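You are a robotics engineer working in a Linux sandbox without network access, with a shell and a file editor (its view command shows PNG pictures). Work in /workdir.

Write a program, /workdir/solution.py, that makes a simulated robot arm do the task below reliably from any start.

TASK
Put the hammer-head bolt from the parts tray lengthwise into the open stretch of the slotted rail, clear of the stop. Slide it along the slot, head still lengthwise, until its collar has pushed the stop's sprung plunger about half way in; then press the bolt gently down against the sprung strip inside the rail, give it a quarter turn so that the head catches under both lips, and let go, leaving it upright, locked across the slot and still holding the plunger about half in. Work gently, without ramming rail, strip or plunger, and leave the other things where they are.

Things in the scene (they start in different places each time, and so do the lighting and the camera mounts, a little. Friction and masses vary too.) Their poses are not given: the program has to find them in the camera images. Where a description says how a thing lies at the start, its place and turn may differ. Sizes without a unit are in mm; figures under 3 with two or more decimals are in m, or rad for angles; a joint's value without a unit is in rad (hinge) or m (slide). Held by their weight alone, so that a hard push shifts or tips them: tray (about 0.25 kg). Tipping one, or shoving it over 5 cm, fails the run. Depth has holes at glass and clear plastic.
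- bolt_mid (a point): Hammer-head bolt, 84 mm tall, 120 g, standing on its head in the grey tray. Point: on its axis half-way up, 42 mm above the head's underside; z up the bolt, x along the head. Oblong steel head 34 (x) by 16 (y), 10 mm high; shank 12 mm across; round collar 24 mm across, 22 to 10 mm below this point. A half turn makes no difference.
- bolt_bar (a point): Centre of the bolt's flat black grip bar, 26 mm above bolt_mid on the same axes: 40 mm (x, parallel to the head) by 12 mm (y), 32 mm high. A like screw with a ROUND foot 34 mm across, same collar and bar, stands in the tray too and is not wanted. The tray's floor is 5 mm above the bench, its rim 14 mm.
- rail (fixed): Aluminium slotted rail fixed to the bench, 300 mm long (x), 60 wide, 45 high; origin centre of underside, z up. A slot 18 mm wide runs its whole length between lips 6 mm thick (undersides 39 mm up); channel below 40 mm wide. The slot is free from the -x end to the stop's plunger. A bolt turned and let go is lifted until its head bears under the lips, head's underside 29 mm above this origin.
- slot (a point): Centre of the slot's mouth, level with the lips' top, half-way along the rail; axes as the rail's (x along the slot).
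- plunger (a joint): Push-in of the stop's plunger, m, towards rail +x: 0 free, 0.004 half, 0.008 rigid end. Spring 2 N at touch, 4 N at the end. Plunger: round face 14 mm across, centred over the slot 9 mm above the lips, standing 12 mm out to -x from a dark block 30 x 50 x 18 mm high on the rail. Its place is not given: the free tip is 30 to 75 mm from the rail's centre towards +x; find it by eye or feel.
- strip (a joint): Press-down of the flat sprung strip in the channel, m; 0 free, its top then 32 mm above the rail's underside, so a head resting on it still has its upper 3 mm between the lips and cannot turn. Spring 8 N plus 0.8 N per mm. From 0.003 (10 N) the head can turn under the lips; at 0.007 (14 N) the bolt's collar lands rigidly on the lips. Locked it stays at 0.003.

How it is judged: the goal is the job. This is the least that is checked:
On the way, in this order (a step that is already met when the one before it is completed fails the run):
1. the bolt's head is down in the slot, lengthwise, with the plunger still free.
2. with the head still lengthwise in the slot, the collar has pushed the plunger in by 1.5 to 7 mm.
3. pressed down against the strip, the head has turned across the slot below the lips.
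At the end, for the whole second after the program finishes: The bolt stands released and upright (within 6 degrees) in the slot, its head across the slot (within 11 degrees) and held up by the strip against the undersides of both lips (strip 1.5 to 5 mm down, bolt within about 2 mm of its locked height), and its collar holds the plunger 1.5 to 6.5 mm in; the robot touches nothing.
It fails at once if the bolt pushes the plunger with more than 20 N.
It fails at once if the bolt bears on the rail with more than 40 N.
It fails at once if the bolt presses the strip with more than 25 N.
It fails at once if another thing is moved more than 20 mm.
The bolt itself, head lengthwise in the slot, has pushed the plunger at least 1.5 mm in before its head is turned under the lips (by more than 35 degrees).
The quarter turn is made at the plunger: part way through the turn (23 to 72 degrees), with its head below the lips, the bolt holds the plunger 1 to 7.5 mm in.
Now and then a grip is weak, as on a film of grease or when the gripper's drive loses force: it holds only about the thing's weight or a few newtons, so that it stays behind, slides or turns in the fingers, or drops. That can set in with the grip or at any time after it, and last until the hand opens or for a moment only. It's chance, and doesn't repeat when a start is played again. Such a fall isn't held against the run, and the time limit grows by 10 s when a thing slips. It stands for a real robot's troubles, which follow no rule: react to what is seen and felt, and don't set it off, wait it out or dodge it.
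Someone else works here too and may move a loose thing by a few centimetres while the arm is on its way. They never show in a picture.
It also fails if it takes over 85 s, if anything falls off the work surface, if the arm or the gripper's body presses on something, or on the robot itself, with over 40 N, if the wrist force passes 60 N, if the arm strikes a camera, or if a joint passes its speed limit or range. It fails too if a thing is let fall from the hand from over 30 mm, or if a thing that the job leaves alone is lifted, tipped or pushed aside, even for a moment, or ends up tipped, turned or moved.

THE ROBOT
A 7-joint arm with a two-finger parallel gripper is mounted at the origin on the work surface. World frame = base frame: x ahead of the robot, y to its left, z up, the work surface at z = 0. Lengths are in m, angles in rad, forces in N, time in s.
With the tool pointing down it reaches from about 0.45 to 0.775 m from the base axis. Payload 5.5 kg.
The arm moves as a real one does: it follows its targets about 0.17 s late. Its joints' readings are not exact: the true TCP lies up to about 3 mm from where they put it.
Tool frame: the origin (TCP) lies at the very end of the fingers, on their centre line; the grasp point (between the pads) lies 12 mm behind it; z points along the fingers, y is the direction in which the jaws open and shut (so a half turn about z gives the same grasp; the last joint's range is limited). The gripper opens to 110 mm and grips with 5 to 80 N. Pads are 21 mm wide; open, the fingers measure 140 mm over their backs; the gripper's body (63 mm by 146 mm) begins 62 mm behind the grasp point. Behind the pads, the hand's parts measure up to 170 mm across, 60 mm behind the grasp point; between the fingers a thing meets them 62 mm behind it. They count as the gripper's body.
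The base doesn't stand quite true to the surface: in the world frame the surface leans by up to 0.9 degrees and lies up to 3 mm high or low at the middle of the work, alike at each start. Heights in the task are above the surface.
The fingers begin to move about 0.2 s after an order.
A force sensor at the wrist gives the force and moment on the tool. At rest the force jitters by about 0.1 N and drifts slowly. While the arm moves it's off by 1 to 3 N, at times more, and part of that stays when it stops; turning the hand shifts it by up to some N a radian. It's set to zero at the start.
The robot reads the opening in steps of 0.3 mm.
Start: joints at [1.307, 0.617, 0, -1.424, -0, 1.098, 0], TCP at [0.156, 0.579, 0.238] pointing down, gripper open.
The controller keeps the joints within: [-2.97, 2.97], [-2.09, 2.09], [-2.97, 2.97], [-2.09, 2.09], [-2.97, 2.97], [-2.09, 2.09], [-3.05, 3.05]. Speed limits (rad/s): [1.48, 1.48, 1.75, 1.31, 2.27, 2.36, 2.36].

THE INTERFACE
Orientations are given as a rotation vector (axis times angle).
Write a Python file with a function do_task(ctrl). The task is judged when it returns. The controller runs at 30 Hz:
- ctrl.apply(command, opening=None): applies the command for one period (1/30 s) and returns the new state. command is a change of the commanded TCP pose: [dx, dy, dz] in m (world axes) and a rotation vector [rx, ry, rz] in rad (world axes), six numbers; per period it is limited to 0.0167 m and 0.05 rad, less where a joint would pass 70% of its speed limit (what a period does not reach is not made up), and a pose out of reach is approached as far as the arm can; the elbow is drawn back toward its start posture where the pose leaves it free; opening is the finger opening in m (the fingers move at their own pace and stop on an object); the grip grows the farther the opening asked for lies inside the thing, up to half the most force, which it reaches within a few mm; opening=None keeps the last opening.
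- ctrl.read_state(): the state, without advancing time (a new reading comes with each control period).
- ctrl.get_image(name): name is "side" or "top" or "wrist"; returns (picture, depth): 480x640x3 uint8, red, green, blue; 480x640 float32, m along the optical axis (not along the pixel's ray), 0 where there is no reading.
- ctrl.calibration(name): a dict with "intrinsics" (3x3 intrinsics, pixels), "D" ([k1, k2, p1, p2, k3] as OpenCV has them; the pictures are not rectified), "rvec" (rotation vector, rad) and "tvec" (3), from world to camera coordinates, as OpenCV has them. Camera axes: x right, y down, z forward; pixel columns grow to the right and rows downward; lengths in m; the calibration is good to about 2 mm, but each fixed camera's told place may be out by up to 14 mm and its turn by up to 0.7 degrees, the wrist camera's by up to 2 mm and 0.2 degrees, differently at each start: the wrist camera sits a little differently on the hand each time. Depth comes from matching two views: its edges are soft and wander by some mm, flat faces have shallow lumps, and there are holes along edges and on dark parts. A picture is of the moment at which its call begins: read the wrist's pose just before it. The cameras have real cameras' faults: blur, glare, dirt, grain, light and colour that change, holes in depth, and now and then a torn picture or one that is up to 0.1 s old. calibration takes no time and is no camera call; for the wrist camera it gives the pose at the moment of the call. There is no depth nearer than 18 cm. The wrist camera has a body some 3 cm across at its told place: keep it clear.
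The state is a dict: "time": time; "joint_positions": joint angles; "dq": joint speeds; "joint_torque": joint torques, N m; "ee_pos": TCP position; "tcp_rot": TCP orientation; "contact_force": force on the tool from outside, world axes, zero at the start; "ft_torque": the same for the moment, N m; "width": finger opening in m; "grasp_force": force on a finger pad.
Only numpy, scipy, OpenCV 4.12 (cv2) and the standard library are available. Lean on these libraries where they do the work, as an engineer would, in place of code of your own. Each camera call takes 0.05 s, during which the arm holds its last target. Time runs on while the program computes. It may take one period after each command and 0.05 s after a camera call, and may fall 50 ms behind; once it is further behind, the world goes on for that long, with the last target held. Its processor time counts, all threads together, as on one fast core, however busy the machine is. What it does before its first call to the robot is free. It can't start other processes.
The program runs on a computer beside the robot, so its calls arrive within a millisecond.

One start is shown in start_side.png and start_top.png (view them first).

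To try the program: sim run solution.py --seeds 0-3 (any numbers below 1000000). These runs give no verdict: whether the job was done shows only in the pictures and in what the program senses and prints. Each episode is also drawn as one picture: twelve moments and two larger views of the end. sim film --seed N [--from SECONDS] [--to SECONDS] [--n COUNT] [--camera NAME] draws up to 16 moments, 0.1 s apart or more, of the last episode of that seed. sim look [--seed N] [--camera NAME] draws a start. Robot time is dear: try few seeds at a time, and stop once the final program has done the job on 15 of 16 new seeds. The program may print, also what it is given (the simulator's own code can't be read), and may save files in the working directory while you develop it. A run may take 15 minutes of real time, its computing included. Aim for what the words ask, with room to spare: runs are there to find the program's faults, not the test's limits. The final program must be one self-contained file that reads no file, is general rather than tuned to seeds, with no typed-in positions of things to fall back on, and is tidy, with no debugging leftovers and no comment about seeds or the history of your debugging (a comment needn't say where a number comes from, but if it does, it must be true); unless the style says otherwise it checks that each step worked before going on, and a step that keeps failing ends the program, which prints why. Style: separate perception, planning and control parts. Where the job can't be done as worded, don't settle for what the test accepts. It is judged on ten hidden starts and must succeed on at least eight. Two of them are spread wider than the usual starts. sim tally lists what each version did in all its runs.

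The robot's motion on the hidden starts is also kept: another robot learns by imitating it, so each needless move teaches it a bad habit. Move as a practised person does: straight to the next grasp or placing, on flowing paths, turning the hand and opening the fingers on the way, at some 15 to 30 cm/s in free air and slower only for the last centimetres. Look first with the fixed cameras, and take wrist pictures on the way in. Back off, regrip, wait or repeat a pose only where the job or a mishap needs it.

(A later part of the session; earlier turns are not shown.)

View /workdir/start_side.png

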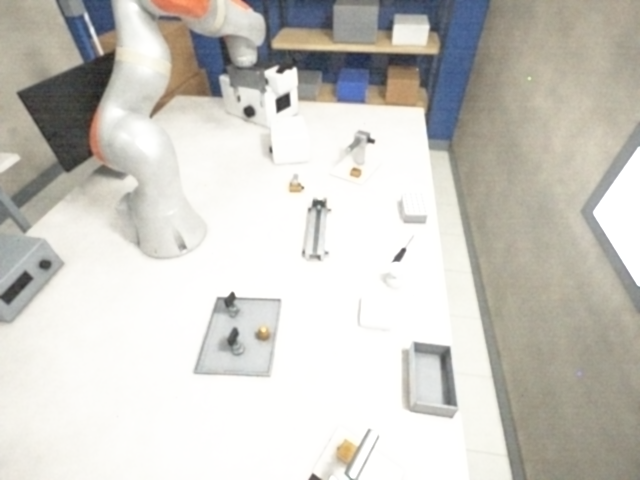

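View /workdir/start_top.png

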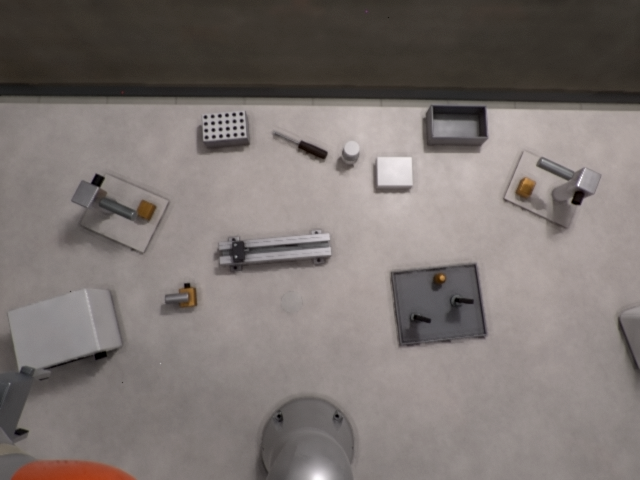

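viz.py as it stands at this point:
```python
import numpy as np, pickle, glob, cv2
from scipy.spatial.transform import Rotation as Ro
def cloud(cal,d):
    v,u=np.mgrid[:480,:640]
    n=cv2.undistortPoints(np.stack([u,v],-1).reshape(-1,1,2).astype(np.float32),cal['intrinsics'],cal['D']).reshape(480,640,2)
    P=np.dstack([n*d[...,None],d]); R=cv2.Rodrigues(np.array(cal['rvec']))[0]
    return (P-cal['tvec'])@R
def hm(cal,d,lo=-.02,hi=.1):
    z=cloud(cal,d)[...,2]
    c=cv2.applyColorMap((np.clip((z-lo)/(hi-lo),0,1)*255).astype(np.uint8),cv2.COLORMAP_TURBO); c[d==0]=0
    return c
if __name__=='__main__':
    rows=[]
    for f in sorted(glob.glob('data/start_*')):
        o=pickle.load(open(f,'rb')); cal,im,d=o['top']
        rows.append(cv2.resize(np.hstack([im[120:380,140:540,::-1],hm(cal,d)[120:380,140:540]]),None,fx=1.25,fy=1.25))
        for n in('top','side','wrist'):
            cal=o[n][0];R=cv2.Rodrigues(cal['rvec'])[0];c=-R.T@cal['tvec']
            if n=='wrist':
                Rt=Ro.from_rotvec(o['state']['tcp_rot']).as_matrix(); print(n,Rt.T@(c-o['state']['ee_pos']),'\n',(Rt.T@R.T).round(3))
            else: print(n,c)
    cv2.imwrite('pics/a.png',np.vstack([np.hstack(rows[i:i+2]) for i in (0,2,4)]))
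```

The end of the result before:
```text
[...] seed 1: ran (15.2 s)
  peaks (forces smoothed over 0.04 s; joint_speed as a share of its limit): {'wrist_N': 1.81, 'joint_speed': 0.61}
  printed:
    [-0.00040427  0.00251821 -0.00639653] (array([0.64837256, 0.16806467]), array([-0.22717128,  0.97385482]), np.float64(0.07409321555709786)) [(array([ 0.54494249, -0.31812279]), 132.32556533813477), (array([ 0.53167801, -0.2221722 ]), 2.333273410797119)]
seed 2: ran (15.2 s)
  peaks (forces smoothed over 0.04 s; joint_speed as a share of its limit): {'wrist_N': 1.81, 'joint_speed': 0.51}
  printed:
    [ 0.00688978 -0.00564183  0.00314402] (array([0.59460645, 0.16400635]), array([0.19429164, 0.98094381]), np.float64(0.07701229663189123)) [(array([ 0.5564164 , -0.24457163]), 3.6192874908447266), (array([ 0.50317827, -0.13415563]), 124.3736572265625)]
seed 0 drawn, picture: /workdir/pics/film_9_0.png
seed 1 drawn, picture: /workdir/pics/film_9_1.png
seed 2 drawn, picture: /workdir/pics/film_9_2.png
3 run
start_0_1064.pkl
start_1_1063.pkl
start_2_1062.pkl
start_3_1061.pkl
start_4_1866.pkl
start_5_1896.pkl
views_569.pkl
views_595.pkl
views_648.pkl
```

```bash
cd /workdir; cat > v2.py <<'E'
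from viz import *
import sys
for f in sorted(glob.glob('data/views_*')):
    o=pickle.load(open(f,'rb')); V=o['views']
    t=[np.vstack([im[:400,:,::-1],hm(c,d,-.01,.09)[:400]]) for tag,s,c,im,d in V]
    cv2.imwrite('pics/r_%s.png'%f[-7:-4],np.hstack(t[:3]))
    cv2.imwrite('pics/b_%s.png'%f[-7:-4],np.hstack(t[4:]))
o=pickle.load(open('data/views_569.pkl','rb'))
np.set_printoptions(precision=2,suppress=True,linewidth=200)
for s,p,r in o['log'][::5]:
    print('%.2f'%s['time'],p*1e3,(s['ee_pos']-p)*1e3,np.degrees((Ro.from_rotvec(s['tcp_rot'])*Ro.from_rotvec(r).inv()).as_rotvec()),s['contact_force'],s['ft_torque'],s['joint_positions'][[0,6]])
E
python3 v2.py
```

View /workdir/pics/r_569.png

View /workdir/pics/b_569.png

View /workdir/pics/b_595.png

View /workdir/pics/r_595.png

```text
0.14 [156.46 579.26 237.51] [-0.01  0.01 -0.  ] [-0. -0.  0.] [0.18 0.12 0.04] [ 0.   -0.01  0.  ] [1.31 0.  ]
0.31 [158.34 577.58 237.52] [-1.68  1.5  -0.02] [0. 0. 0.] [-0.29 -0.04 -0.03] [ 0.01  0.01 -0.  ] [ 1.31 -0.  ]
0.47 [166.9  569.94 237.57] [-7.43  6.6  -0.06] [0.   0.01 0.01] [-0.56  0.38 -0.66] [0.03 0.04 0.  ] [ 1.3  -0.01]
0.64 [185.13 553.66 237.68] [-16.01  14.33  -0.11] [0.01 0.   0.02] [-1.16  1.45  0.24] [0.05 0.05 0.  ] [ 1.28 -0.03]
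0.81 [213.93 527.94 237.85] [-25.59  23.11  -0.15] [0.01 0.   0.02] [-1.69  0.53 -0.18] [0.05 0.06 0.01] [ 1.25 -0.07]
0.97 [252.5  493.5  238.08] [-34.52  31.49  -0.18] [0.01 0.   0.02] [-1.77  0.7  -0.42] [0.06 0.06 0.01] [ 1.19 -0.14]
1.14 [298.73 452.22 238.36] [-41.61  38.3   -0.21] [ 0.01 -0.    0.02] [-0.61  1.18 -0.1 ] [ 0.03  0.04 -0.01] [ 1.11 -0.23]
1.31 [349.59 406.79 238.66] [-46.06  42.72  -0.24] [ 0.01 -0.    0.01] [-1.94  1.03 -0.57] [0.05 0.03 0.01] [ 1.01 -0.35]
1.48 [401.56 360.39 238.97] [-47.42  44.23  -0.24] [ 0.01 -0.01  0.  ] [-0.36  0.42 -0.05] [ 0.02  0.02 -0.  ] [ 0.89 -0.48]
1.64 [450.97 316.26 239.27] [-45.56  42.6   -0.24] [ 0.01 -0.   -0.01] [0.75 0.03 1.31] [-0.   -0.02  0.  ] [ 0.78 -0.61]
1.81 [494.45 277.42 239.53] [-40.62  37.96  -0.27] [ 0.    0.   -0.02] [ 0.11  0.22 -0.8 ] [-0.02 -0.03  0.  ] [ 0.67 -0.74]
1.98 [529.3  246.3  239.73] [-33.07  30.85  -0.14] [ 0.   -0.01 -0.03] [ 0.63 -1.11 -0.03] [-0.03 -0.05 -0.  ] [ 0.57 -0.84]
2.14 [553.89 224.35 239.88] [-23.9   22.17  -0.1 ] [ 0.   -0.01 -0.03] [ 0.3   0.07 -0.01] [-0.04 -0.05 -0.  ] [ 0.5  -0.91]
2.31 [568.03 211.72 239.96] [-14.39  13.25  -0.06] [-0.   -0.01 -0.02] [ 0.84 -0.17  0.46] [-0.05 -0.06 -0.  ] [ 0.45 -0.96]
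2.48 [573.42 206.9  240.  ] [-6.18  5.6  -0.05] [-0.01 -0.01 -0.02] [ 0.35 -0.45 -0.38] [-0.04 -0.05 -0.  ] [ 0.42 -0.99]
2.64 [574.01 206.38 240.  ] [-1.34  1.17 -0.03] [-0.   -0.   -0.01] [ 0.45 -0.11 -0.32] [-0.02 -0.03  0.01] [ 0.4 -1. ]
2.81 [574.01 206.38 240.  ] [-0.19  0.16 -0.01] [-0.   -0.   -0.01] [-0.09  0.15 -0.18] [-0.01  0.01 -0.01] [ 0.4 -1. ]
2.98 [574.01 206.38 240.  ] [-0.03  0.02 -0.  ] [-0.  0. -0.] [-0.25 -0.03 -0.23] [ 0.  0. -0.] [ 0.39 -1.  ]
3.19 [574.01 206.38 237.52] [0.02 0.   2.37] [ 0. -0. -0.] [ 0.01 -0.08 -0.04] [ 0.01 -0.    0.01] [ 0.39 -0.99]
3.36 [574.01 206.38 220.74] [ 0.12  0.03 14.28] [ 0.01 -0.02  0.  ] [-0.44 -0.41  0.94] [-0.01  0.02 -0.01] [ 0.39 -0.99]
3.52 [574.01 206.38 194.26] [ 0.2   0.06 23.22] [ 0.01 -0.02  0.  ] [0.37 0.27 0.07] [ 0.02  0.01 -0.01] [ 0.38 -0.99]
3.69 [574.01 206.38 174.52] [ 0.13  0.03 18.65] [-0.  0.  0.] [-0.23 -0.19 -0.75] [0.01 0.01 0.  ] [ 0.38 -0.99]
3.86 [574.01 206.38 170.  ] [-0.04 -0.02  5.99] [-0.01  0.02 -0.  ] [-0.22 -0.03 -1.16] [0.   0.02 0.  ] [ 0.38 -0.99]
4.03 [574.01 206.38 170.  ] [-0.05 -0.02  0.88] [-0.01  0.01  0.  ] [-0.3   0.56 -0.27] [0.02 0.01 0.  ] [ 0.38 -0.99]
4.19 [574.01 206.38 170.  ] [-0.01 -0.    0.12] [-0.  0.  0.] [-0.31  0.34 -0.12] [0.01 0.   0.  ] [ 0.37 -0.99]
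4.41 [574.01 206.38 169.04] [ 0.   -0.    0.95] [-0. -0.  0.] [0.04 0.56 0.07] [ 0.02 -0.    0.  ] [ 0.37 -0.99]
4.58 [574.01 206.38 157.41] [0.09 0.02 9.94] [ 0.   -0.02  0.  ] [-0.09  0.31  0.62] [ 0.01  0.01 -0.01] [ 0.37 -0.98]
4.74 [574.01 206.38 135.33] [ 0.16  0.05 19.19] [ 0.01 -0.02  0.  ] [-0.05 -0.33  0.74] [ 0.01 -0.   -0.  ] [ 0.37 -0.98]
4.91 [574.01 206.38 116.21] [ 0.11  0.03 17.71] [-0. -0.  0.] [ 0.47 -0.06 -0.42] [0.   0.   0.01] [ 0.37 -0.98]
5.08 [574.01 206.38 110.04] [-0.05 -0.02  7.12] [-0.01  0.02  0.  ] [-0.06 -0.4  -1.47] [-0.    0.01  0.  ] [ 0.37 -0.98]
5.24 [574.01 206.38 110.  ] [-0.07 -0.03  1.11] [-0.01  0.01 -0.  ] [-0.16 -0.09 -0.25] [ 0.    0.01 -0.  ] [ 0.36 -0.98]
5.41 [574.01 206.38 110.  ] [-0.01 -0.01  0.15] [-0.  0.  0.] [-0.16  0.34 -0.13] [ 0. -0. -0.] [ 0.36 -0.98]
5.62 [573.97 206.27 110.04] [ 0.04  0.1  -0.03] [-0.  0.  0.] [-0.15  0.3   0.04] [0. 0. 0.] [ 0.36 -0.98]
5.79 [572.58 202.29 111.46] [ 1.2   3.49 -1.25] [0.   0.   0.06] [0.2  0.27 0.06] [ 0.03 -0.   -0.01] [ 0.36 -0.98]
5.96 [567.75 188.49 116.37] [ 4.12 11.95 -4.27] [0.  0.  0.2] [ 0.46  1.04 -0.31] [ 0.05 -0.01 -0.01] [ 0.35 -0.98]
6.12 [558.7  162.61 125.59] [ 8.01 22.82 -8.13] [0.   0.   0.38] [ 0.19  1.36 -0.43] [ 0.07 -0.02 -0.  ] [ 0.33 -1.  ]
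6.29 [545.76 125.6  138.78] [ 11.86  33.16 -11.76] [0.01 0.   0.54] [-0.44  0.4   0.08] [ 0.07 -0.02  0.  ] [ 0.29 -1.03]
6.46 [530.07  80.75 154.76] [ 14.82  40.64 -14.4 ] [-0.    0.    0.67] [ 0.05  0.61 -0.75] [ 0.05 -0.01 -0.01] [ 0.24 -1.08]
6.62 [513.29  32.75 171.85] [ 16.24  43.93 -15.57] [-0.01  0.01  0.72] [-0.31  0.32  0.  ] [ 0.02 -0.   -0.01] [ 0.17 -1.15]
6.79 [497.24 -13.14 188.2 ] [ 15.89  42.5  -15.09] [-0.01  0.    0.69] [-0.05 -0.43 -0.24] [-0.01  0.01  0.  ] [ 0.09 -1.22]
6.96 [483.63 -52.04 202.06] [ 13.74  36.62 -13.04] [-0.01 -0.    0.59] [-0.48 -0.76  0.34] [-0.03  0.02  0.  ] [ 0.01 -1.3 ]
7.12 [473.75 -80.31 212.13] [10.23 27.31 -9.76] [-0.01 -0.    0.43] [-0.51 -0.52  1.2 ] [-0.05  0.01  0.01] [-0.06 -1.37]
7.29 [468.1  -96.46 217.89] [ 6.14 16.4  -5.86] [-0.01 -0.01  0.25] [-0.74 -1.13 -0.09] [-0.08  0.03  0.  ] [-0.11 -1.43]
7.46 [ 466.15 -102.04  219.87] [ 2.46  6.54 -2.35] [-0.01 -0.01  0.09] [-0.1  -0.38  0.32] [-0.06  0.    0.  ] [-0.14 -1.46]
7.62 [ 466.02 -102.4   220.  ] [ 0.49  1.24 -0.45] [-0.   -0.    0.01] [ 0.22 -0.02 -0.51] [-0.02 -0.    0.  ] [-0.15 -1.47]
7.79 [ 466.02 -102.4   220.  ] [ 0.07  0.17 -0.06] [-0. -0. -0.] [ 0.6   0.46 -0.36] [ 0.01 -0.01  0.01] [-0.16 -1.47]
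7.96 [ 466.02 -102.4   220.  ] [ 0.01  0.02 -0.01] [-0. -0. -0.] [ 0.53  0.31 -0.17] [ 0.01 -0.01  0.01] [-0.16 -1.47]
8.18 [ 466.02 -107.72  219.29] [0.02 4.91 0.65] [ 0.   -0.    0.01] [ 0.5   1.13 -0.02] [ 0.05 -0.01  0.01] [-0.16 -1.47]
8.34 [ 466.02 -133.88  215.8 ] [ 0.1  22.38  2.99] [ 0.01 -0.    0.03] [-0.04  1.49  0.98] [ 0.11 -0.   -0.01] [-0.18 -1.49]
8.51 [ 466.02 -177.4   210.  ] [ 0.37 38.4   5.11] [0.01 0.   0.03] [0.11 2.68 0.06] [ 0.09 -0.02  0.01] [-0.23 -1.54]
8.68 [ 466.02 -220.91  204.2 ] [ 0.66 40.17  5.42] [ 0.   -0.    0.01] [ 0.72 -0.64 -0.59] [-0.01 -0.01  0.01] [-0.31 -1.63]
8.84 [ 466.02 -247.07  200.71] [ 0.5  26.14  3.55] [-0.01  0.   -0.02] [-0.04 -1.26 -0.6 ] [-0.1  -0.01  0.  ] [-0.38 -1.7 ]
9.01 [ 466.02 -252.4   200.  ] [0.13 7.74 1.06] [-0.01  0.   -0.03] [ 0.04 -1.73  0.1 ] [-0.12  0.01  0.  ] [-0.42 -1.75]
9.18 [ 466.02 -252.4   200.  ] [-0.01  1.14  0.14] [-0.    0.   -0.02] [ 0.29 -0.24  0.09] [-0.02 -0.01 -0.  ] [-0.43 -1.76]
9.34 [ 466.02 -252.4   200.  ] [-0.    0.16  0.01] [-0.  0. -0.] [0.47 0.18 0.13] [-0.   -0.01  0.01] [-0.44 -1.76]
9.56 [ 466.05 -252.31  199.91] [-0.03 -0.08  0.1 ] [-0.   -0.    0.16] [0.5  0.32 0.16] [ 0.   -0.01  0.01] [-0.44 -1.75]
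9.72 [ 466.51 -251.01  198.46] [-0.38 -1.13  1.25] [-0.   -0.    2.18] [ 0.19 -0.32 -0.15] [-0.02 -0.02  0.02] [-0.44 -1.74]
9.89 [ 467.78 -247.32  194.36] [-1.1  -3.23  3.55] [-0.   -0.    6.22] [-0.26 -0.55  0.29] [-0.02 -0.    0.  ] [-0.43 -1.69]
10.06 [ 469.95 -241.07  187.41] [-1.9  -5.56  6.14] [ 0.   -0.   10.82] [1.55 0.38 0.39] [-0.03 -0.03  0.01] [-0.41 -1.56]
10.22 [ 472.82 -232.8   178.21] [-2.56 -7.45  8.25] [ 0.01 -0.   14.92] [ 0.86 -0.38  0.42] [-0.05 -0.06  0.01] [-0.37 -1.36]
10.39 [ 476.03 -223.54  167.92] [-2.9  -8.44  9.38] [ 0.02 -0.   19.15] [ 2.64 -1.27 -0.52] [-0.06 -0.08  0.03] [-0.32 -1.12]
10.56 [ 479.15 -214.53  157.91] [-2.87 -8.33  9.27] [ 0.02 -0.   22.58] [ 3.59 -2.58  0.07] [-0.1  -0.1   0.03] [-0.27 -0.88]
10.72 [ 481.77 -206.96  149.49] [-2.47 -7.12  7.94] [ 0.03  0.   23.13] [ 3.92 -3.9   0.03] [-0.13 -0.11  0.04] [-0.22 -0.65]
10.89 [ 483.59 -201.71  143.65] [-1.79 -5.08  5.69] [ 0.02  0.01 20.03] [ 4.07 -4.97 -0.16] [-0.15 -0.12  0.04] [-0.18 -0.42]
11.06 [ 484.51 -199.05  140.69] [-0.98 -2.74  3.09] [ 0.01  0.01 15.52] [ 3.78 -5.22 -0.07] [-0.17 -0.11  0.06] [-0.15 -0.26]
11.22 [ 484.73 -198.43  140.  ] [-0.33 -0.86  0.95] [ 0.    0.01 11.72] [ 3.27 -5.71 -0.21] [-0.2  -0.1   0.05] [-0.15 -0.17]
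11.39 [ 484.73 -198.42  140.  ] [-0.06 -0.12  0.14] [ 0.    0.   10.24] [ 3.   -5.85 -0.  ] [-0.2  -0.1   0.05] [-0.16 -0.14]
11.56 [ 484.73 -198.42  140.  ] [-0.02 -0.02  0.01] [0.   0.   9.99] [ 3.04 -5.92 -0.02] [-0.2  -0.1   0.06] [-0.17 -0.12]
11.78 [ 484.71 -198.48  140.  ] [ 0.01  0.04 -0.  ] [0.   0.   9.87] [ 3.3  -5.75 -0.08] [-0.2  -0.1   0.07] [-0.18 -0.11]
11.94 [ 484.06 -200.34  140.  ] [ 0.56  1.64 -0.01] [0.   0.   7.42] [ 3.66 -5.41 -0.11] [-0.18 -0.11  0.05] [-0.19 -0.11]
12.11 [ 481.87 -206.67  140.  ] [ 1.88  5.52 -0.05] [0.01 0.01 1.47] [ 3.71 -5.16  0.18] [-0.17 -0.12  0.04] [-0.22 -0.16]
12.28 [ 477.87 -218.2   140.  ] [ 3.47 10.26 -0.13] [ 0.01  0.02 -6.35] [ 3.38 -3.5  -0.16] [-0.13 -0.12  0.04] [-0.28 -0.32]
12.44 [ 472.37 -234.08  140.  ] [ 4.9  14.36 -0.15] [  0.01   0.03 -17.62] [ 2.88 -2.53  0.41] [-0.11 -0.13  0.04] [-0.35 -0.54]
12.61 [ 466.02 -252.4   140.  ] [ 5.8  16.83 -0.14] [  0.01   0.03 -32.09] [ 2.97 -1.51 -0.02] [-0.07 -0.12  0.03] [-0.43 -0.78]
12.78 [ 459.68 -270.71  140.  ] [ 5.93 17.1  -0.13] [  0.     0.03 -46.47] [ 2.74 -1.35 -0.63] [-0.05 -0.1   0.03] [-0.51 -1.03]
12.94 [ 454.17 -286.59  140.  ] [ 5.25 15.12 -0.12] [ -0.     0.03 -57.02] [ 1.97 -1.3  -0.13] [-0.05 -0.07  0.01] [-0.59 -1.28]
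13.11 [ 450.18 -298.12  140.  ] [ 3.91 11.31 -0.11] [ -0.     0.02 -60.76] [ 0.98 -0.03 -0.18] [-0.04 -0.03 -0.  ] [-0.65 -1.52]
13.28 [ 447.99 -304.45  140.  ] [ 2.24  6.57 -0.1 ] [ -0.     0.02 -56.98] [-0.35 -0.06 -0.87] [-0.04 -0.    0.02] [-0.71 -1.75]
13.44 [ 447.34 -306.32  140.  ] [ 0.78  2.33 -0.04] [ -0.     0.01 -51.03] [-1.28  0.59  0.13] [-0.01  0.04  0.01] [-0.74 -1.9 ]
13.61 [ 447.32 -306.37  140.  ] [ 0.14  0.4  -0.02] [ -0.   0. -48.] [-0.67  0.24 -0.02] [-0.    0.03  0.01] [-0.75 -1.96]
13.78 [ 447.32 -306.37  140.  ] [ 0.01  0.05 -0.01] [ -0.     0.   -47.43] [-0.76  0.1  -0.09] [0.   0.03 0.  ] [-0.74 -1.97]
```

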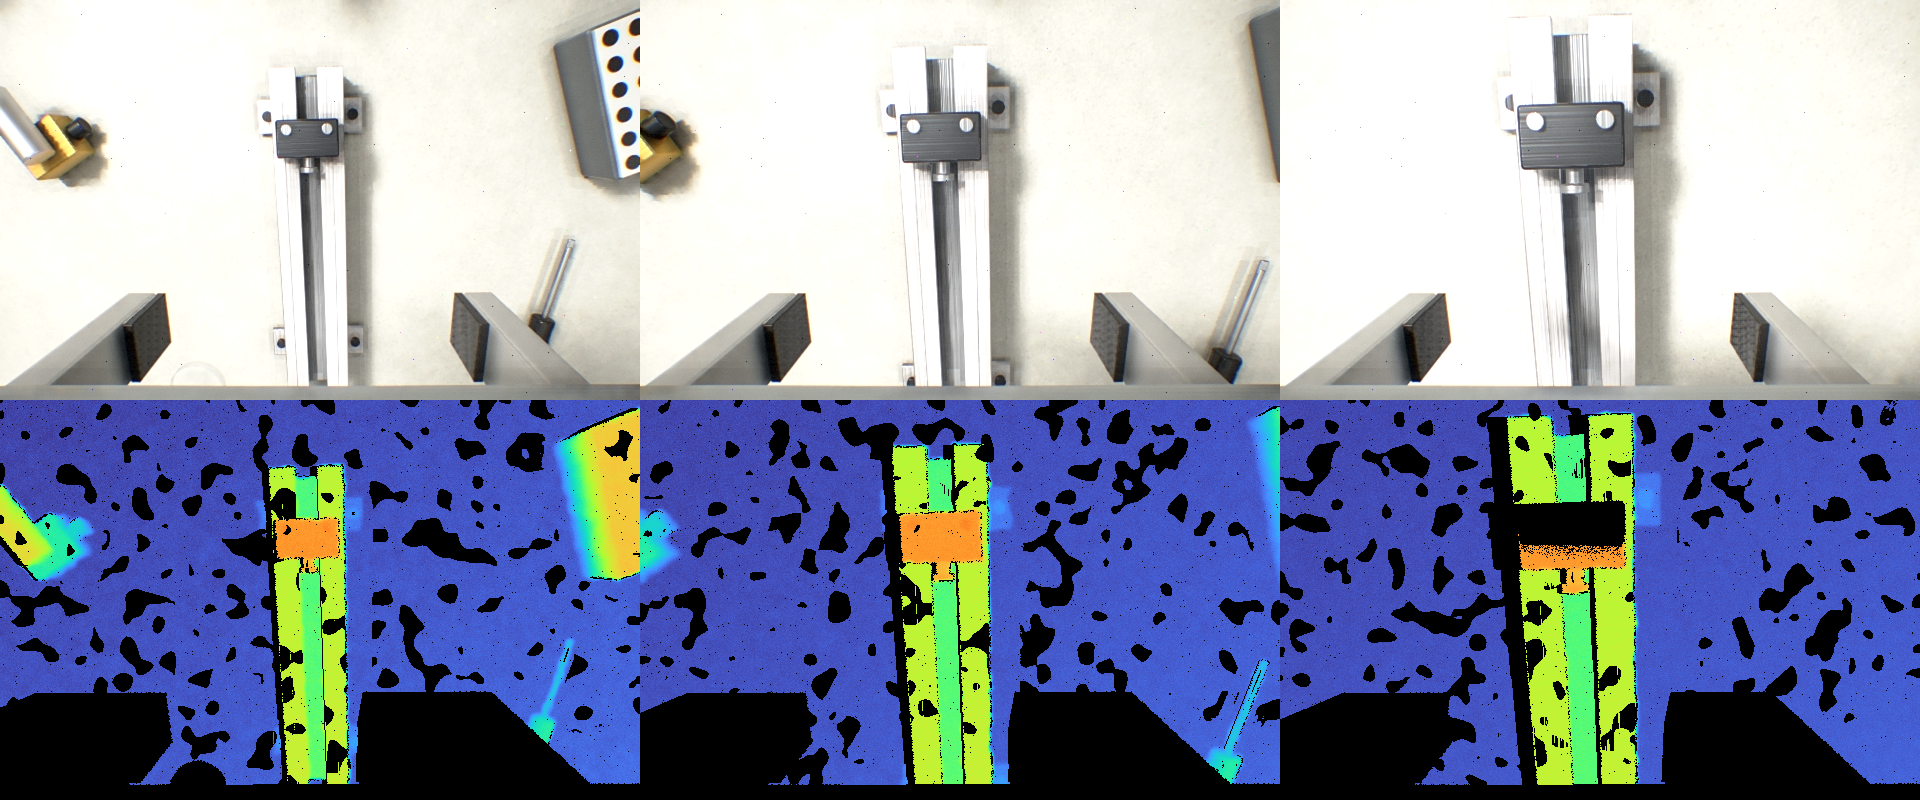

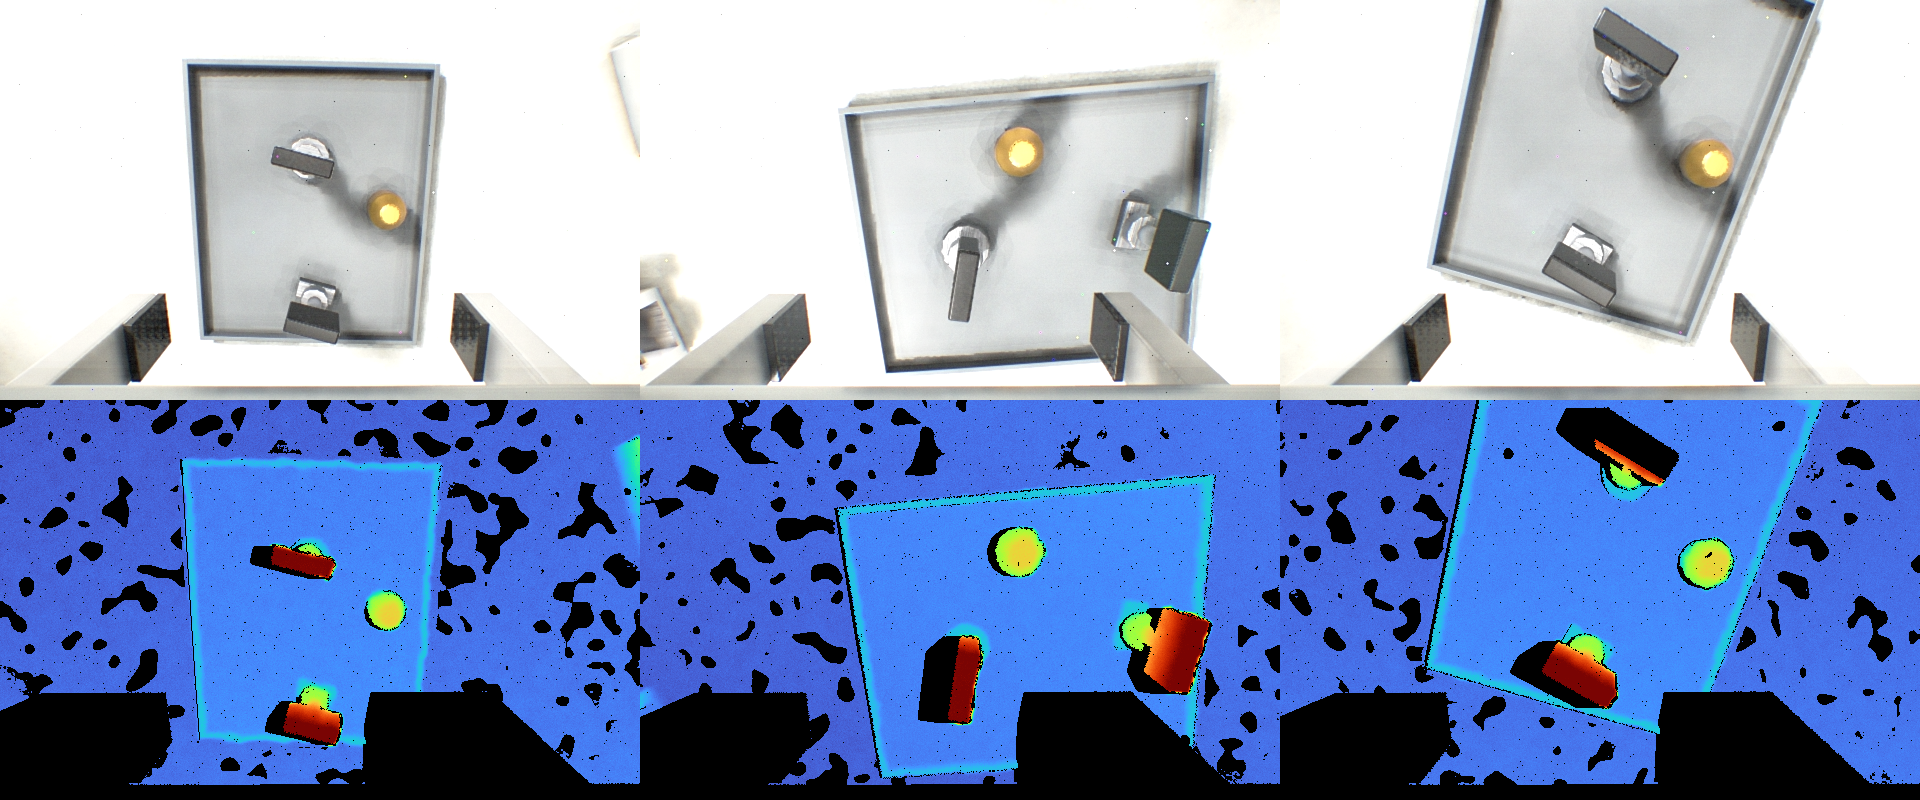

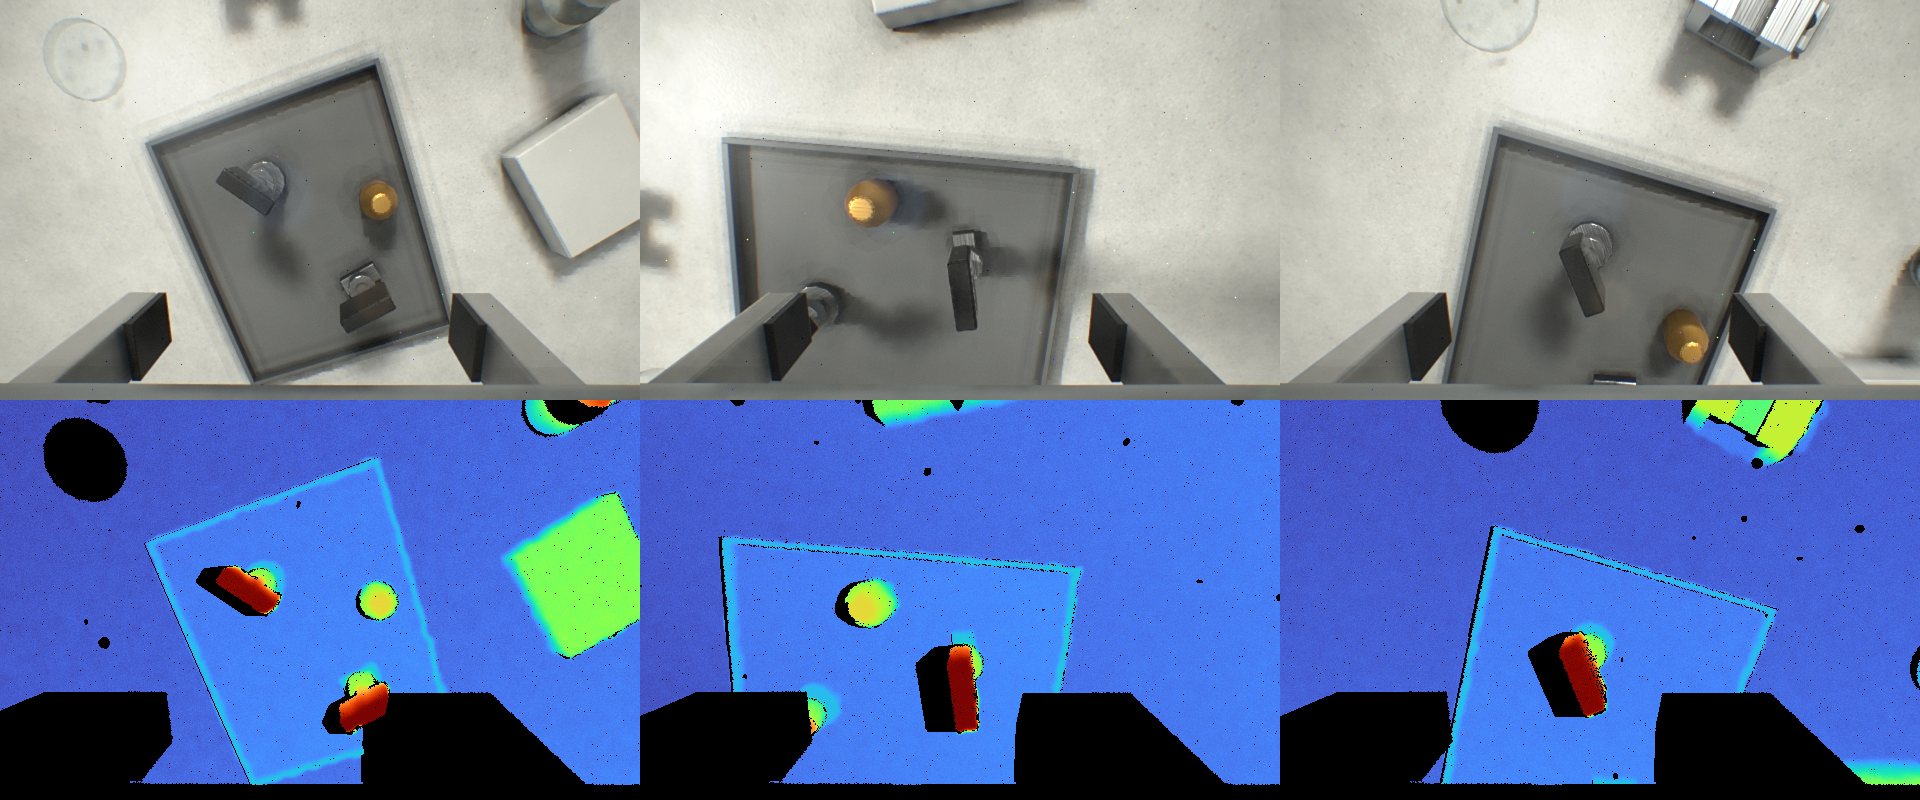

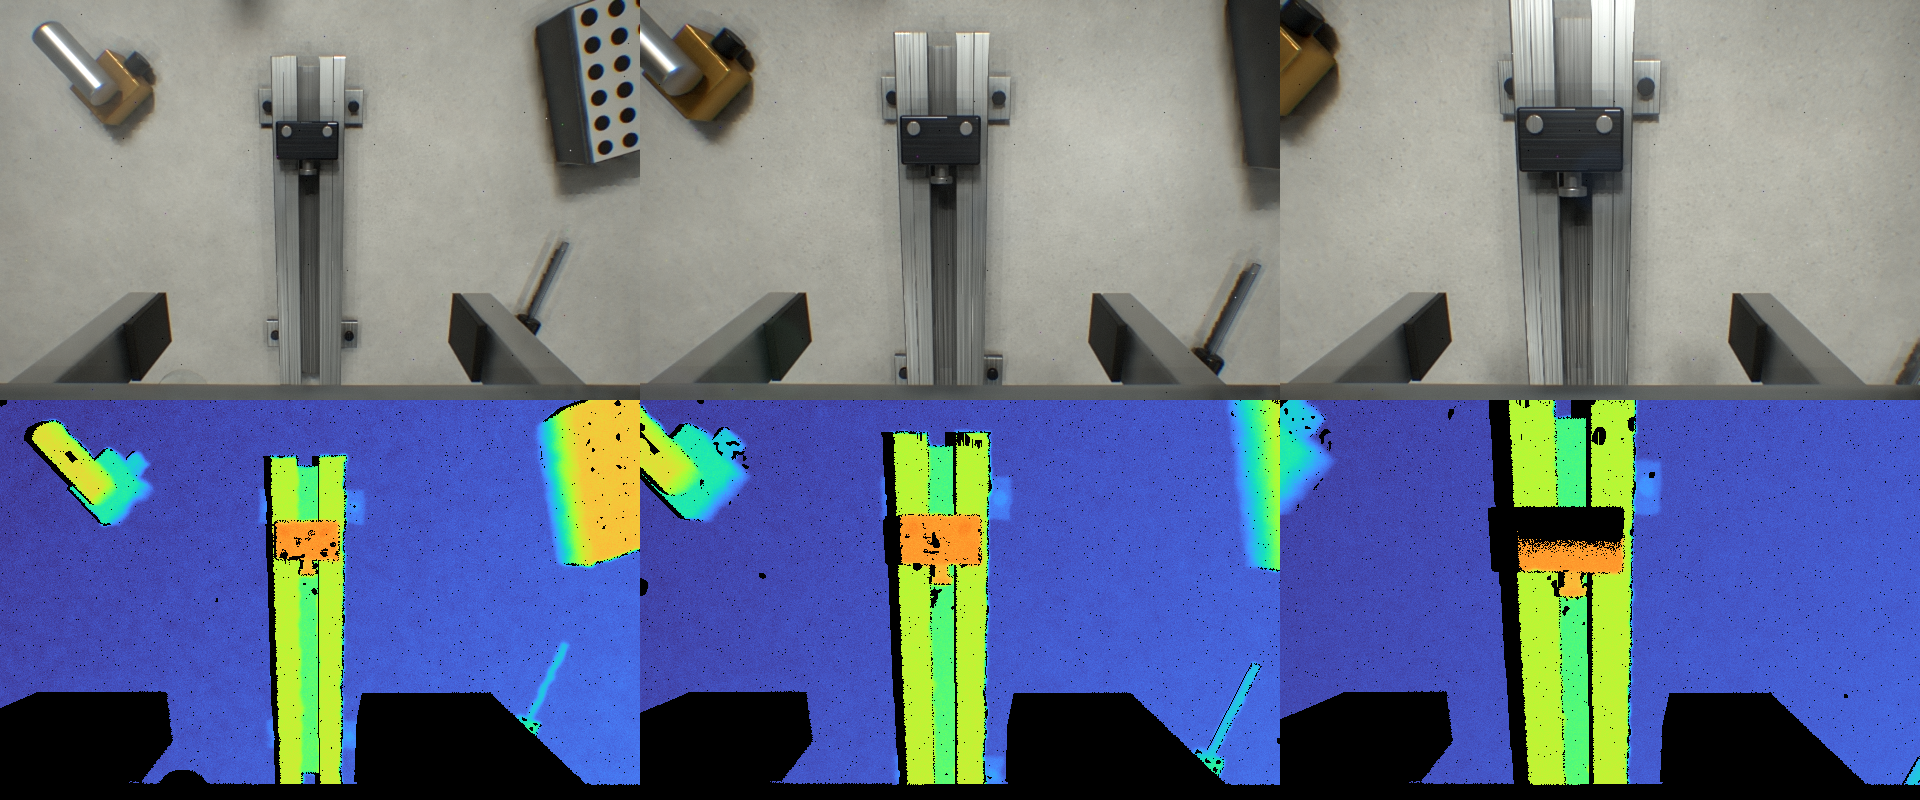

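```bash
cd /workdir; cat > v3.py <<'E'
from viz import *
rows=[]
for f in sorted(glob.glob('data/start_*')):
    o=pickle.load(open(f,'rb')); cal,im,d=o['wrist']; s=o['state']
    Rt=Ro.from_rotvec(s['tcp_rot']).as_matrix(); w=s['width']/2; print(w)
    pts=np.array([[x,y,z] for x in(-.0105,.0105) for y in(-w,w) for z in(0,-.024)])@Rt.T+s['ee_pos']
    uv=cv2.projectPoints(pts,cal['rvec'],cal['tvec'],cal['intrinsics'],cal['D'])[0][:,0]
    big=cv2.resize(im[...,::-1],None,fx=4,fy=4,interpolation=cv2.INTER_CUBIC)
    for p in uv: cv2.circle(big,tuple(np.round((p+.5)*4-.5).astype(int)),2,(0,0,255),-1)
    rows.append(np.hstack([big[280*4:390*4,105*4:185*4],big[280*4:390*4,435*4:515*4]]))
cv2.imwrite('pics/a.png',np.vstack([np.hstack(rows[:3]),np.hstack(rows[3:])]))
E
python3 v3.py
```

View /workdir/pics/a.png

```text
0.055268
0.055268
0.055268
0.055268
0.055268
0.055268
```

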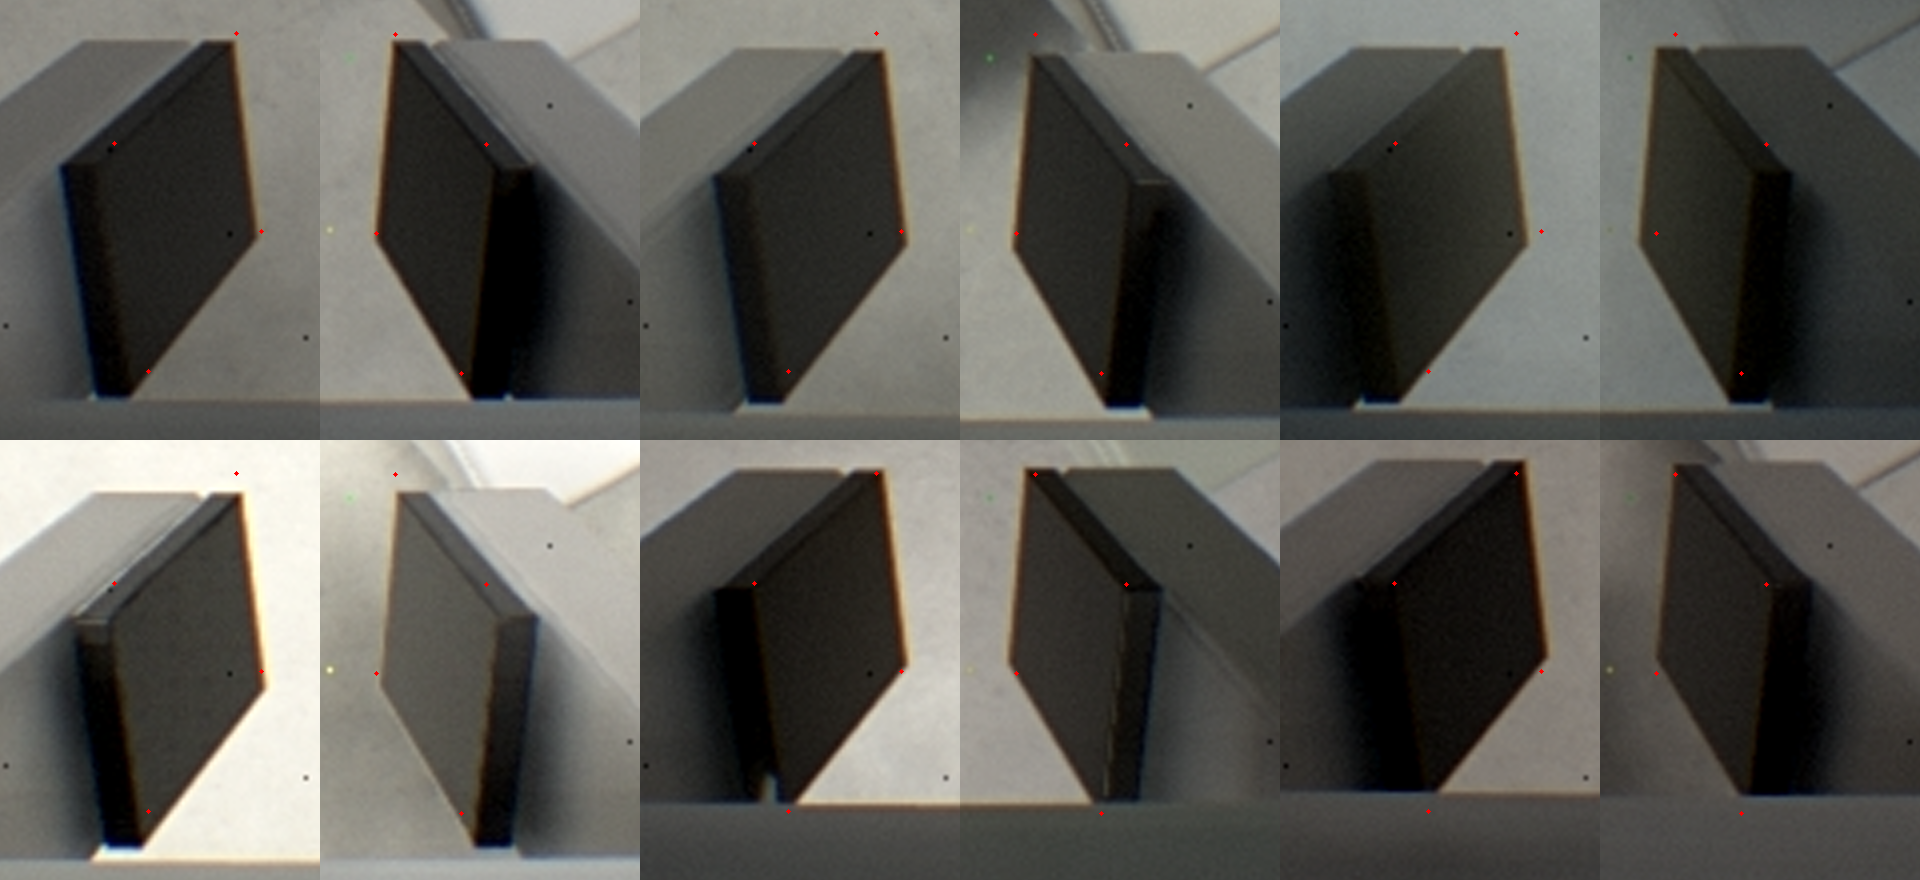

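```bash
cd /workdir; cat > v4.py <<'E'
from viz import *
from scipy.optimize import least_squares
from scipy.ndimage import map_coordinates, gaussian_filter1d
np.set_printoptions(precision=2,suppress=True,linewidth=200)
def proj(cal,P,shift=0):
    return cv2.projectPoints(np.ascontiguousarray(P-shift).reshape(-1,3),cal['rvec'],cal['tvec'],cal['intrinsics'],cal['D'])[0][:,0]
def edges(g,uv,nrm,reach):
    t=np.arange(-reach-2,reach+2.01,.5); p=uv[:,None]+t[:,None]*nrm[:,None]
    pr=map_coordinates(g,[p[...,1],p[...,0]],order=1,mode='nearest')
    d=gaussian_filter1d(pr,1.5,axis=1,order=1)[:,4:-4]*2; k=d[:,1:-1].argmax(1)+1; i=np.arange(len(k))
    a,b,c=d[i,k-1],d[i,k],d[i,k+1]
    off=t[4:-4][k]+.25*np.clip((a-c)/np.minimum(a-2*b+c,-1e-6),-2,2)
    return uv+off[:,None]*nrm,b
def fingers(s,cal,im):
    Rt=Ro.from_rotvec(s['tcp_rot']).as_matrix(); w=.055; h=.0105
    P=[];N=[];L=[]
    for sg in(-1,1):
        for j,(a,b,n,m) in enumerate((((-.008,w,0),(.008,w,0),(0,-1,0),12),((h,w,-.003),(h,w,-.018),(1,0,0),10),((-h,w+.001,0),(-h,w+.012,0),(-1,0,0),10))):
            P.append(np.linspace(a,b,m)*[1,sg,1]);N+= [np.array(n)*[1,sg,1]]*m; L+=[j+3*(sg>0)]*m
    P=np.vstack(P)@Rt.T+s['ee_pos'];N=np.array(N)@Rt.T;L=np.array(L)
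    g=im[...,1].astype(np.float32); x=np.zeros(3)
    for reach in(8,3):
        uv=proj(cal,P,Rt@x/1e3); tg=np.zeros_like(uv)
        for l in range(6): tg[L==l]=uv[L==l][-1]-uv[L==l][0]
        n=tg[:,::-1]*[1,-1]; n/=np.linalg.norm(n,axis=1)[:,None]; n*=np.sign(((proj(cal,P+N*1e-3,Rt@x/1e3)-uv)*n).sum(1))[:,None]
        e,st=edges(g,uv,n,reach)
        f=lambda x:((proj(cal,P,Rt@x/1e3)-e)*n).sum(1)*(st>3)
        x=least_squares(f,x,loss='soft_l1',f_scale=.4).x
    return x,np.array([np.median(f(x)[L==l]) for l in range(6)])
if __name__=='__main__':
  for f in sorted(glob.glob('data/start_*')):
    o=pickle.load(open(f,'rb')); cal,im,d=o['wrist']; print(*fingers(o['state'],cal,im))
  for f in sorted(glob.glob('data/views_*')):
    print(f)
    for tag,s,cal,im,d in pickle.load(open(f,'rb'))['views']:
        x,r=fingers(s,cal,im); P=cloud(cal,d)+Ro.from_rotvec(s['tcp_rot']).apply(x/1e3)
        Q=P[(d>0)&(abs(P[...,2])<.02)][::11]; A=np.c_[Q[:,:2]-[.55,0],np.ones(len(Q))]; k=Q[:,2]<np.percentile(Q[:,2],50)
        for t in(.004,.003,.002,.0015,.0015,.0015):
            c=np.linalg.lstsq(A[k],Q[k,2],rcond=None)[0]; k=abs(A@c-Q[:,2])<t
        h=P[...,2]-(P[...,:2]-[.55,0])@c[:2]-c[2]; h=h[d>0]
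        print(tag,x,r,'plane',c*1e3,'sd %.2f'%(np.std((A@c-Q[:,2])[k])*1e3),np.array([np.median(h[abs(h-z)<.003]) for z in((.032,.045,.063) if tag=='rail' else (.005,.089))])*1e3)
E
python3 v4.py
```

```text
[-0.17 -0.17  1.17] [-0.12  0.17  0.01 -0.05  0.11  0.21]
[-1.76  0.07 -0.16] [ 0.1  -0.13  0.42 -0.15  0.22 -0.32]
[-1.19 -1.54  0.41] [-0.14  0.18 -0.23  0.01  0.01  0.28]
[-1.27  0.47  1.06] [-0.31  0.57 -0.72  0.06 -0.08  0.55]
[ 0.06 -0.15 -1.28] [-0.21  0.36 -0.25  0.04 -0.04  0.38]
[ 1.2   0.31 -0.52] [-0.01  0.06  0.1  -0.11  0.18 -0.02]
data/views_569.pkl
rail [-1.32  0.42  1.02] [-0.22  0.41 -0.47  0.03 -0.04  0.59] plane [ 2.37 -9.36  0.51] sd 0.69 [32.13 44.96 63.12]
rail [-1.32  0.42  1.04] [-0.27  0.49 -0.44  0.07 -0.05  0.58] plane [ 2.54 -9.25  0.38] sd 0.66 [32.11 44.93 63.02]
rail [-1.33  0.4   1.1 ] [-0.21  0.41 -0.31 -0.    0.01  0.55] plane [ 2.42 -9.07  0.17] sd 0.64 [32.04 44.97 62.74]
tray [-1.49  0.37  1.03] [-0.21  1.2   0.   -0.04  0.11  0.35] plane [  0.97 -10.56  -0.25] sd 0.68 [ 4.16 87.9 ]
tray [-1.3   0.43  1.23] [-0.24  0.59  0.   -0.03  0.1   0.92] plane [  0.22 -11.06  -0.96] sd 0.67 [ 4.17 87.76]
bolt [-1.25  0.36  1.14] [-0.33  0.95 -0.41  0.05  0.    1.46] plane [ 3.69 -8.24  0.02] sd 0.65 [ 4.18 87.73]
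bolt [-1.23  0.42  1.32] [-0.27  0.55  0.    0.    0.03  0.  ] plane [  0.39 -11.69  -1.53] sd 0.64 [ 4.17 87.76]
data/views_595.pkl
rail [-1.8   0.07 -0.16] [ 0.07 -0.05  0.27 -0.15  0.24 -0.23] plane [  6.74 -10.06   1.24] sd 0.69 [32.17 44.93 62.91]
rail [-1.8   0.07 -0.17] [ 0.09 -0.06  0.25 -0.14  0.23 -0.29] plane [ 6.78 -9.9   1.  ] sd 0.66 [32.05 44.87 62.94]
rail [-1.8   0.06 -0.17] [ 0.06 -0.07  0.24 -0.12  0.23 -0.3 ] plane [ 6.76 -9.86  0.81] sd 0.64 [32.04 44.93 62.73]
tray [-1.83  0.06 -0.22] [ 0.06  0.01  0.28 -0.11  0.22 -0.24] plane [  5.78 -10.99   0.97] sd 0.68 [ 4.16 87.69]
tray [-1.83  0.07 -0.2 ] [ 0.06 -0.06  0.25 -0.13  0.27 -0.18] plane [  5.01 -11.69   0.37] sd 0.68 [ 4.17 87.63]
bolt [-1.85  0.05 -0.07] [ 0.05 -0.01  0.05 -0.33  0.36  0.  ] plane [ -5.07 -11.31   0.88] sd 0.73 [ 3.17 86.84]
bolt [-1.83  0.07 -0.2 ] [ 0.18 -0.06  0.27 -0.13  0.23 -0.37] plane [  5.8  -10.31   0.57] sd 0.65 [ 4.17 87.69]
data/views_648.pkl
rail [-1.14 -1.53  0.49] [-0.13  0.23 -0.32  0.01 -0.01  0.35] plane [  4.74 -10.74  -3.72] sd 0.70 [32.43 45.42 63.78]
rail [-1.15 -1.53  0.46] [-0.14  0.21 -0.31  0.02 -0.01  0.35] plane [  4.9  -10.79  -2.98] sd 0.66 [32.4  45.46 63.79]
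rail [-1.15 -1.53  0.45] [-0.13  0.22 -0.35  0.02 -0.01  0.35] plane [  4.85 -10.79  -2.35] sd 0.64 [32.37 45.52 63.77]
tray [-1.08 -1.41  0.77] [-0.25  0.58  0.   -0.02  0.1   0.19] plane [  2.97 -11.63  -4.5 ] sd 0.69 [ 4.19 87.75]
tray [-1.17 -1.47  0.74] [-0.16  0.08  0.   -0.13  0.24  0.27] plane [  2.26 -12.    -4.8 ] sd 0.68 [ 4.2  88.76]
bolt [-1.23 -1.47  0.75] [-0.19  0.35  0.   -0.14  0.29  0.45] plane [  3.84 -12.81  -4.6 ] sd 0.65 [ 4.2  88.82]
bolt [-1.   -1.38  0.89] [-0.58  0.66  0.   -0.04  0.15  0.29] plane [  2.31 -11.2   -3.98] sd 0.66 [ 4.2  88.83]
```

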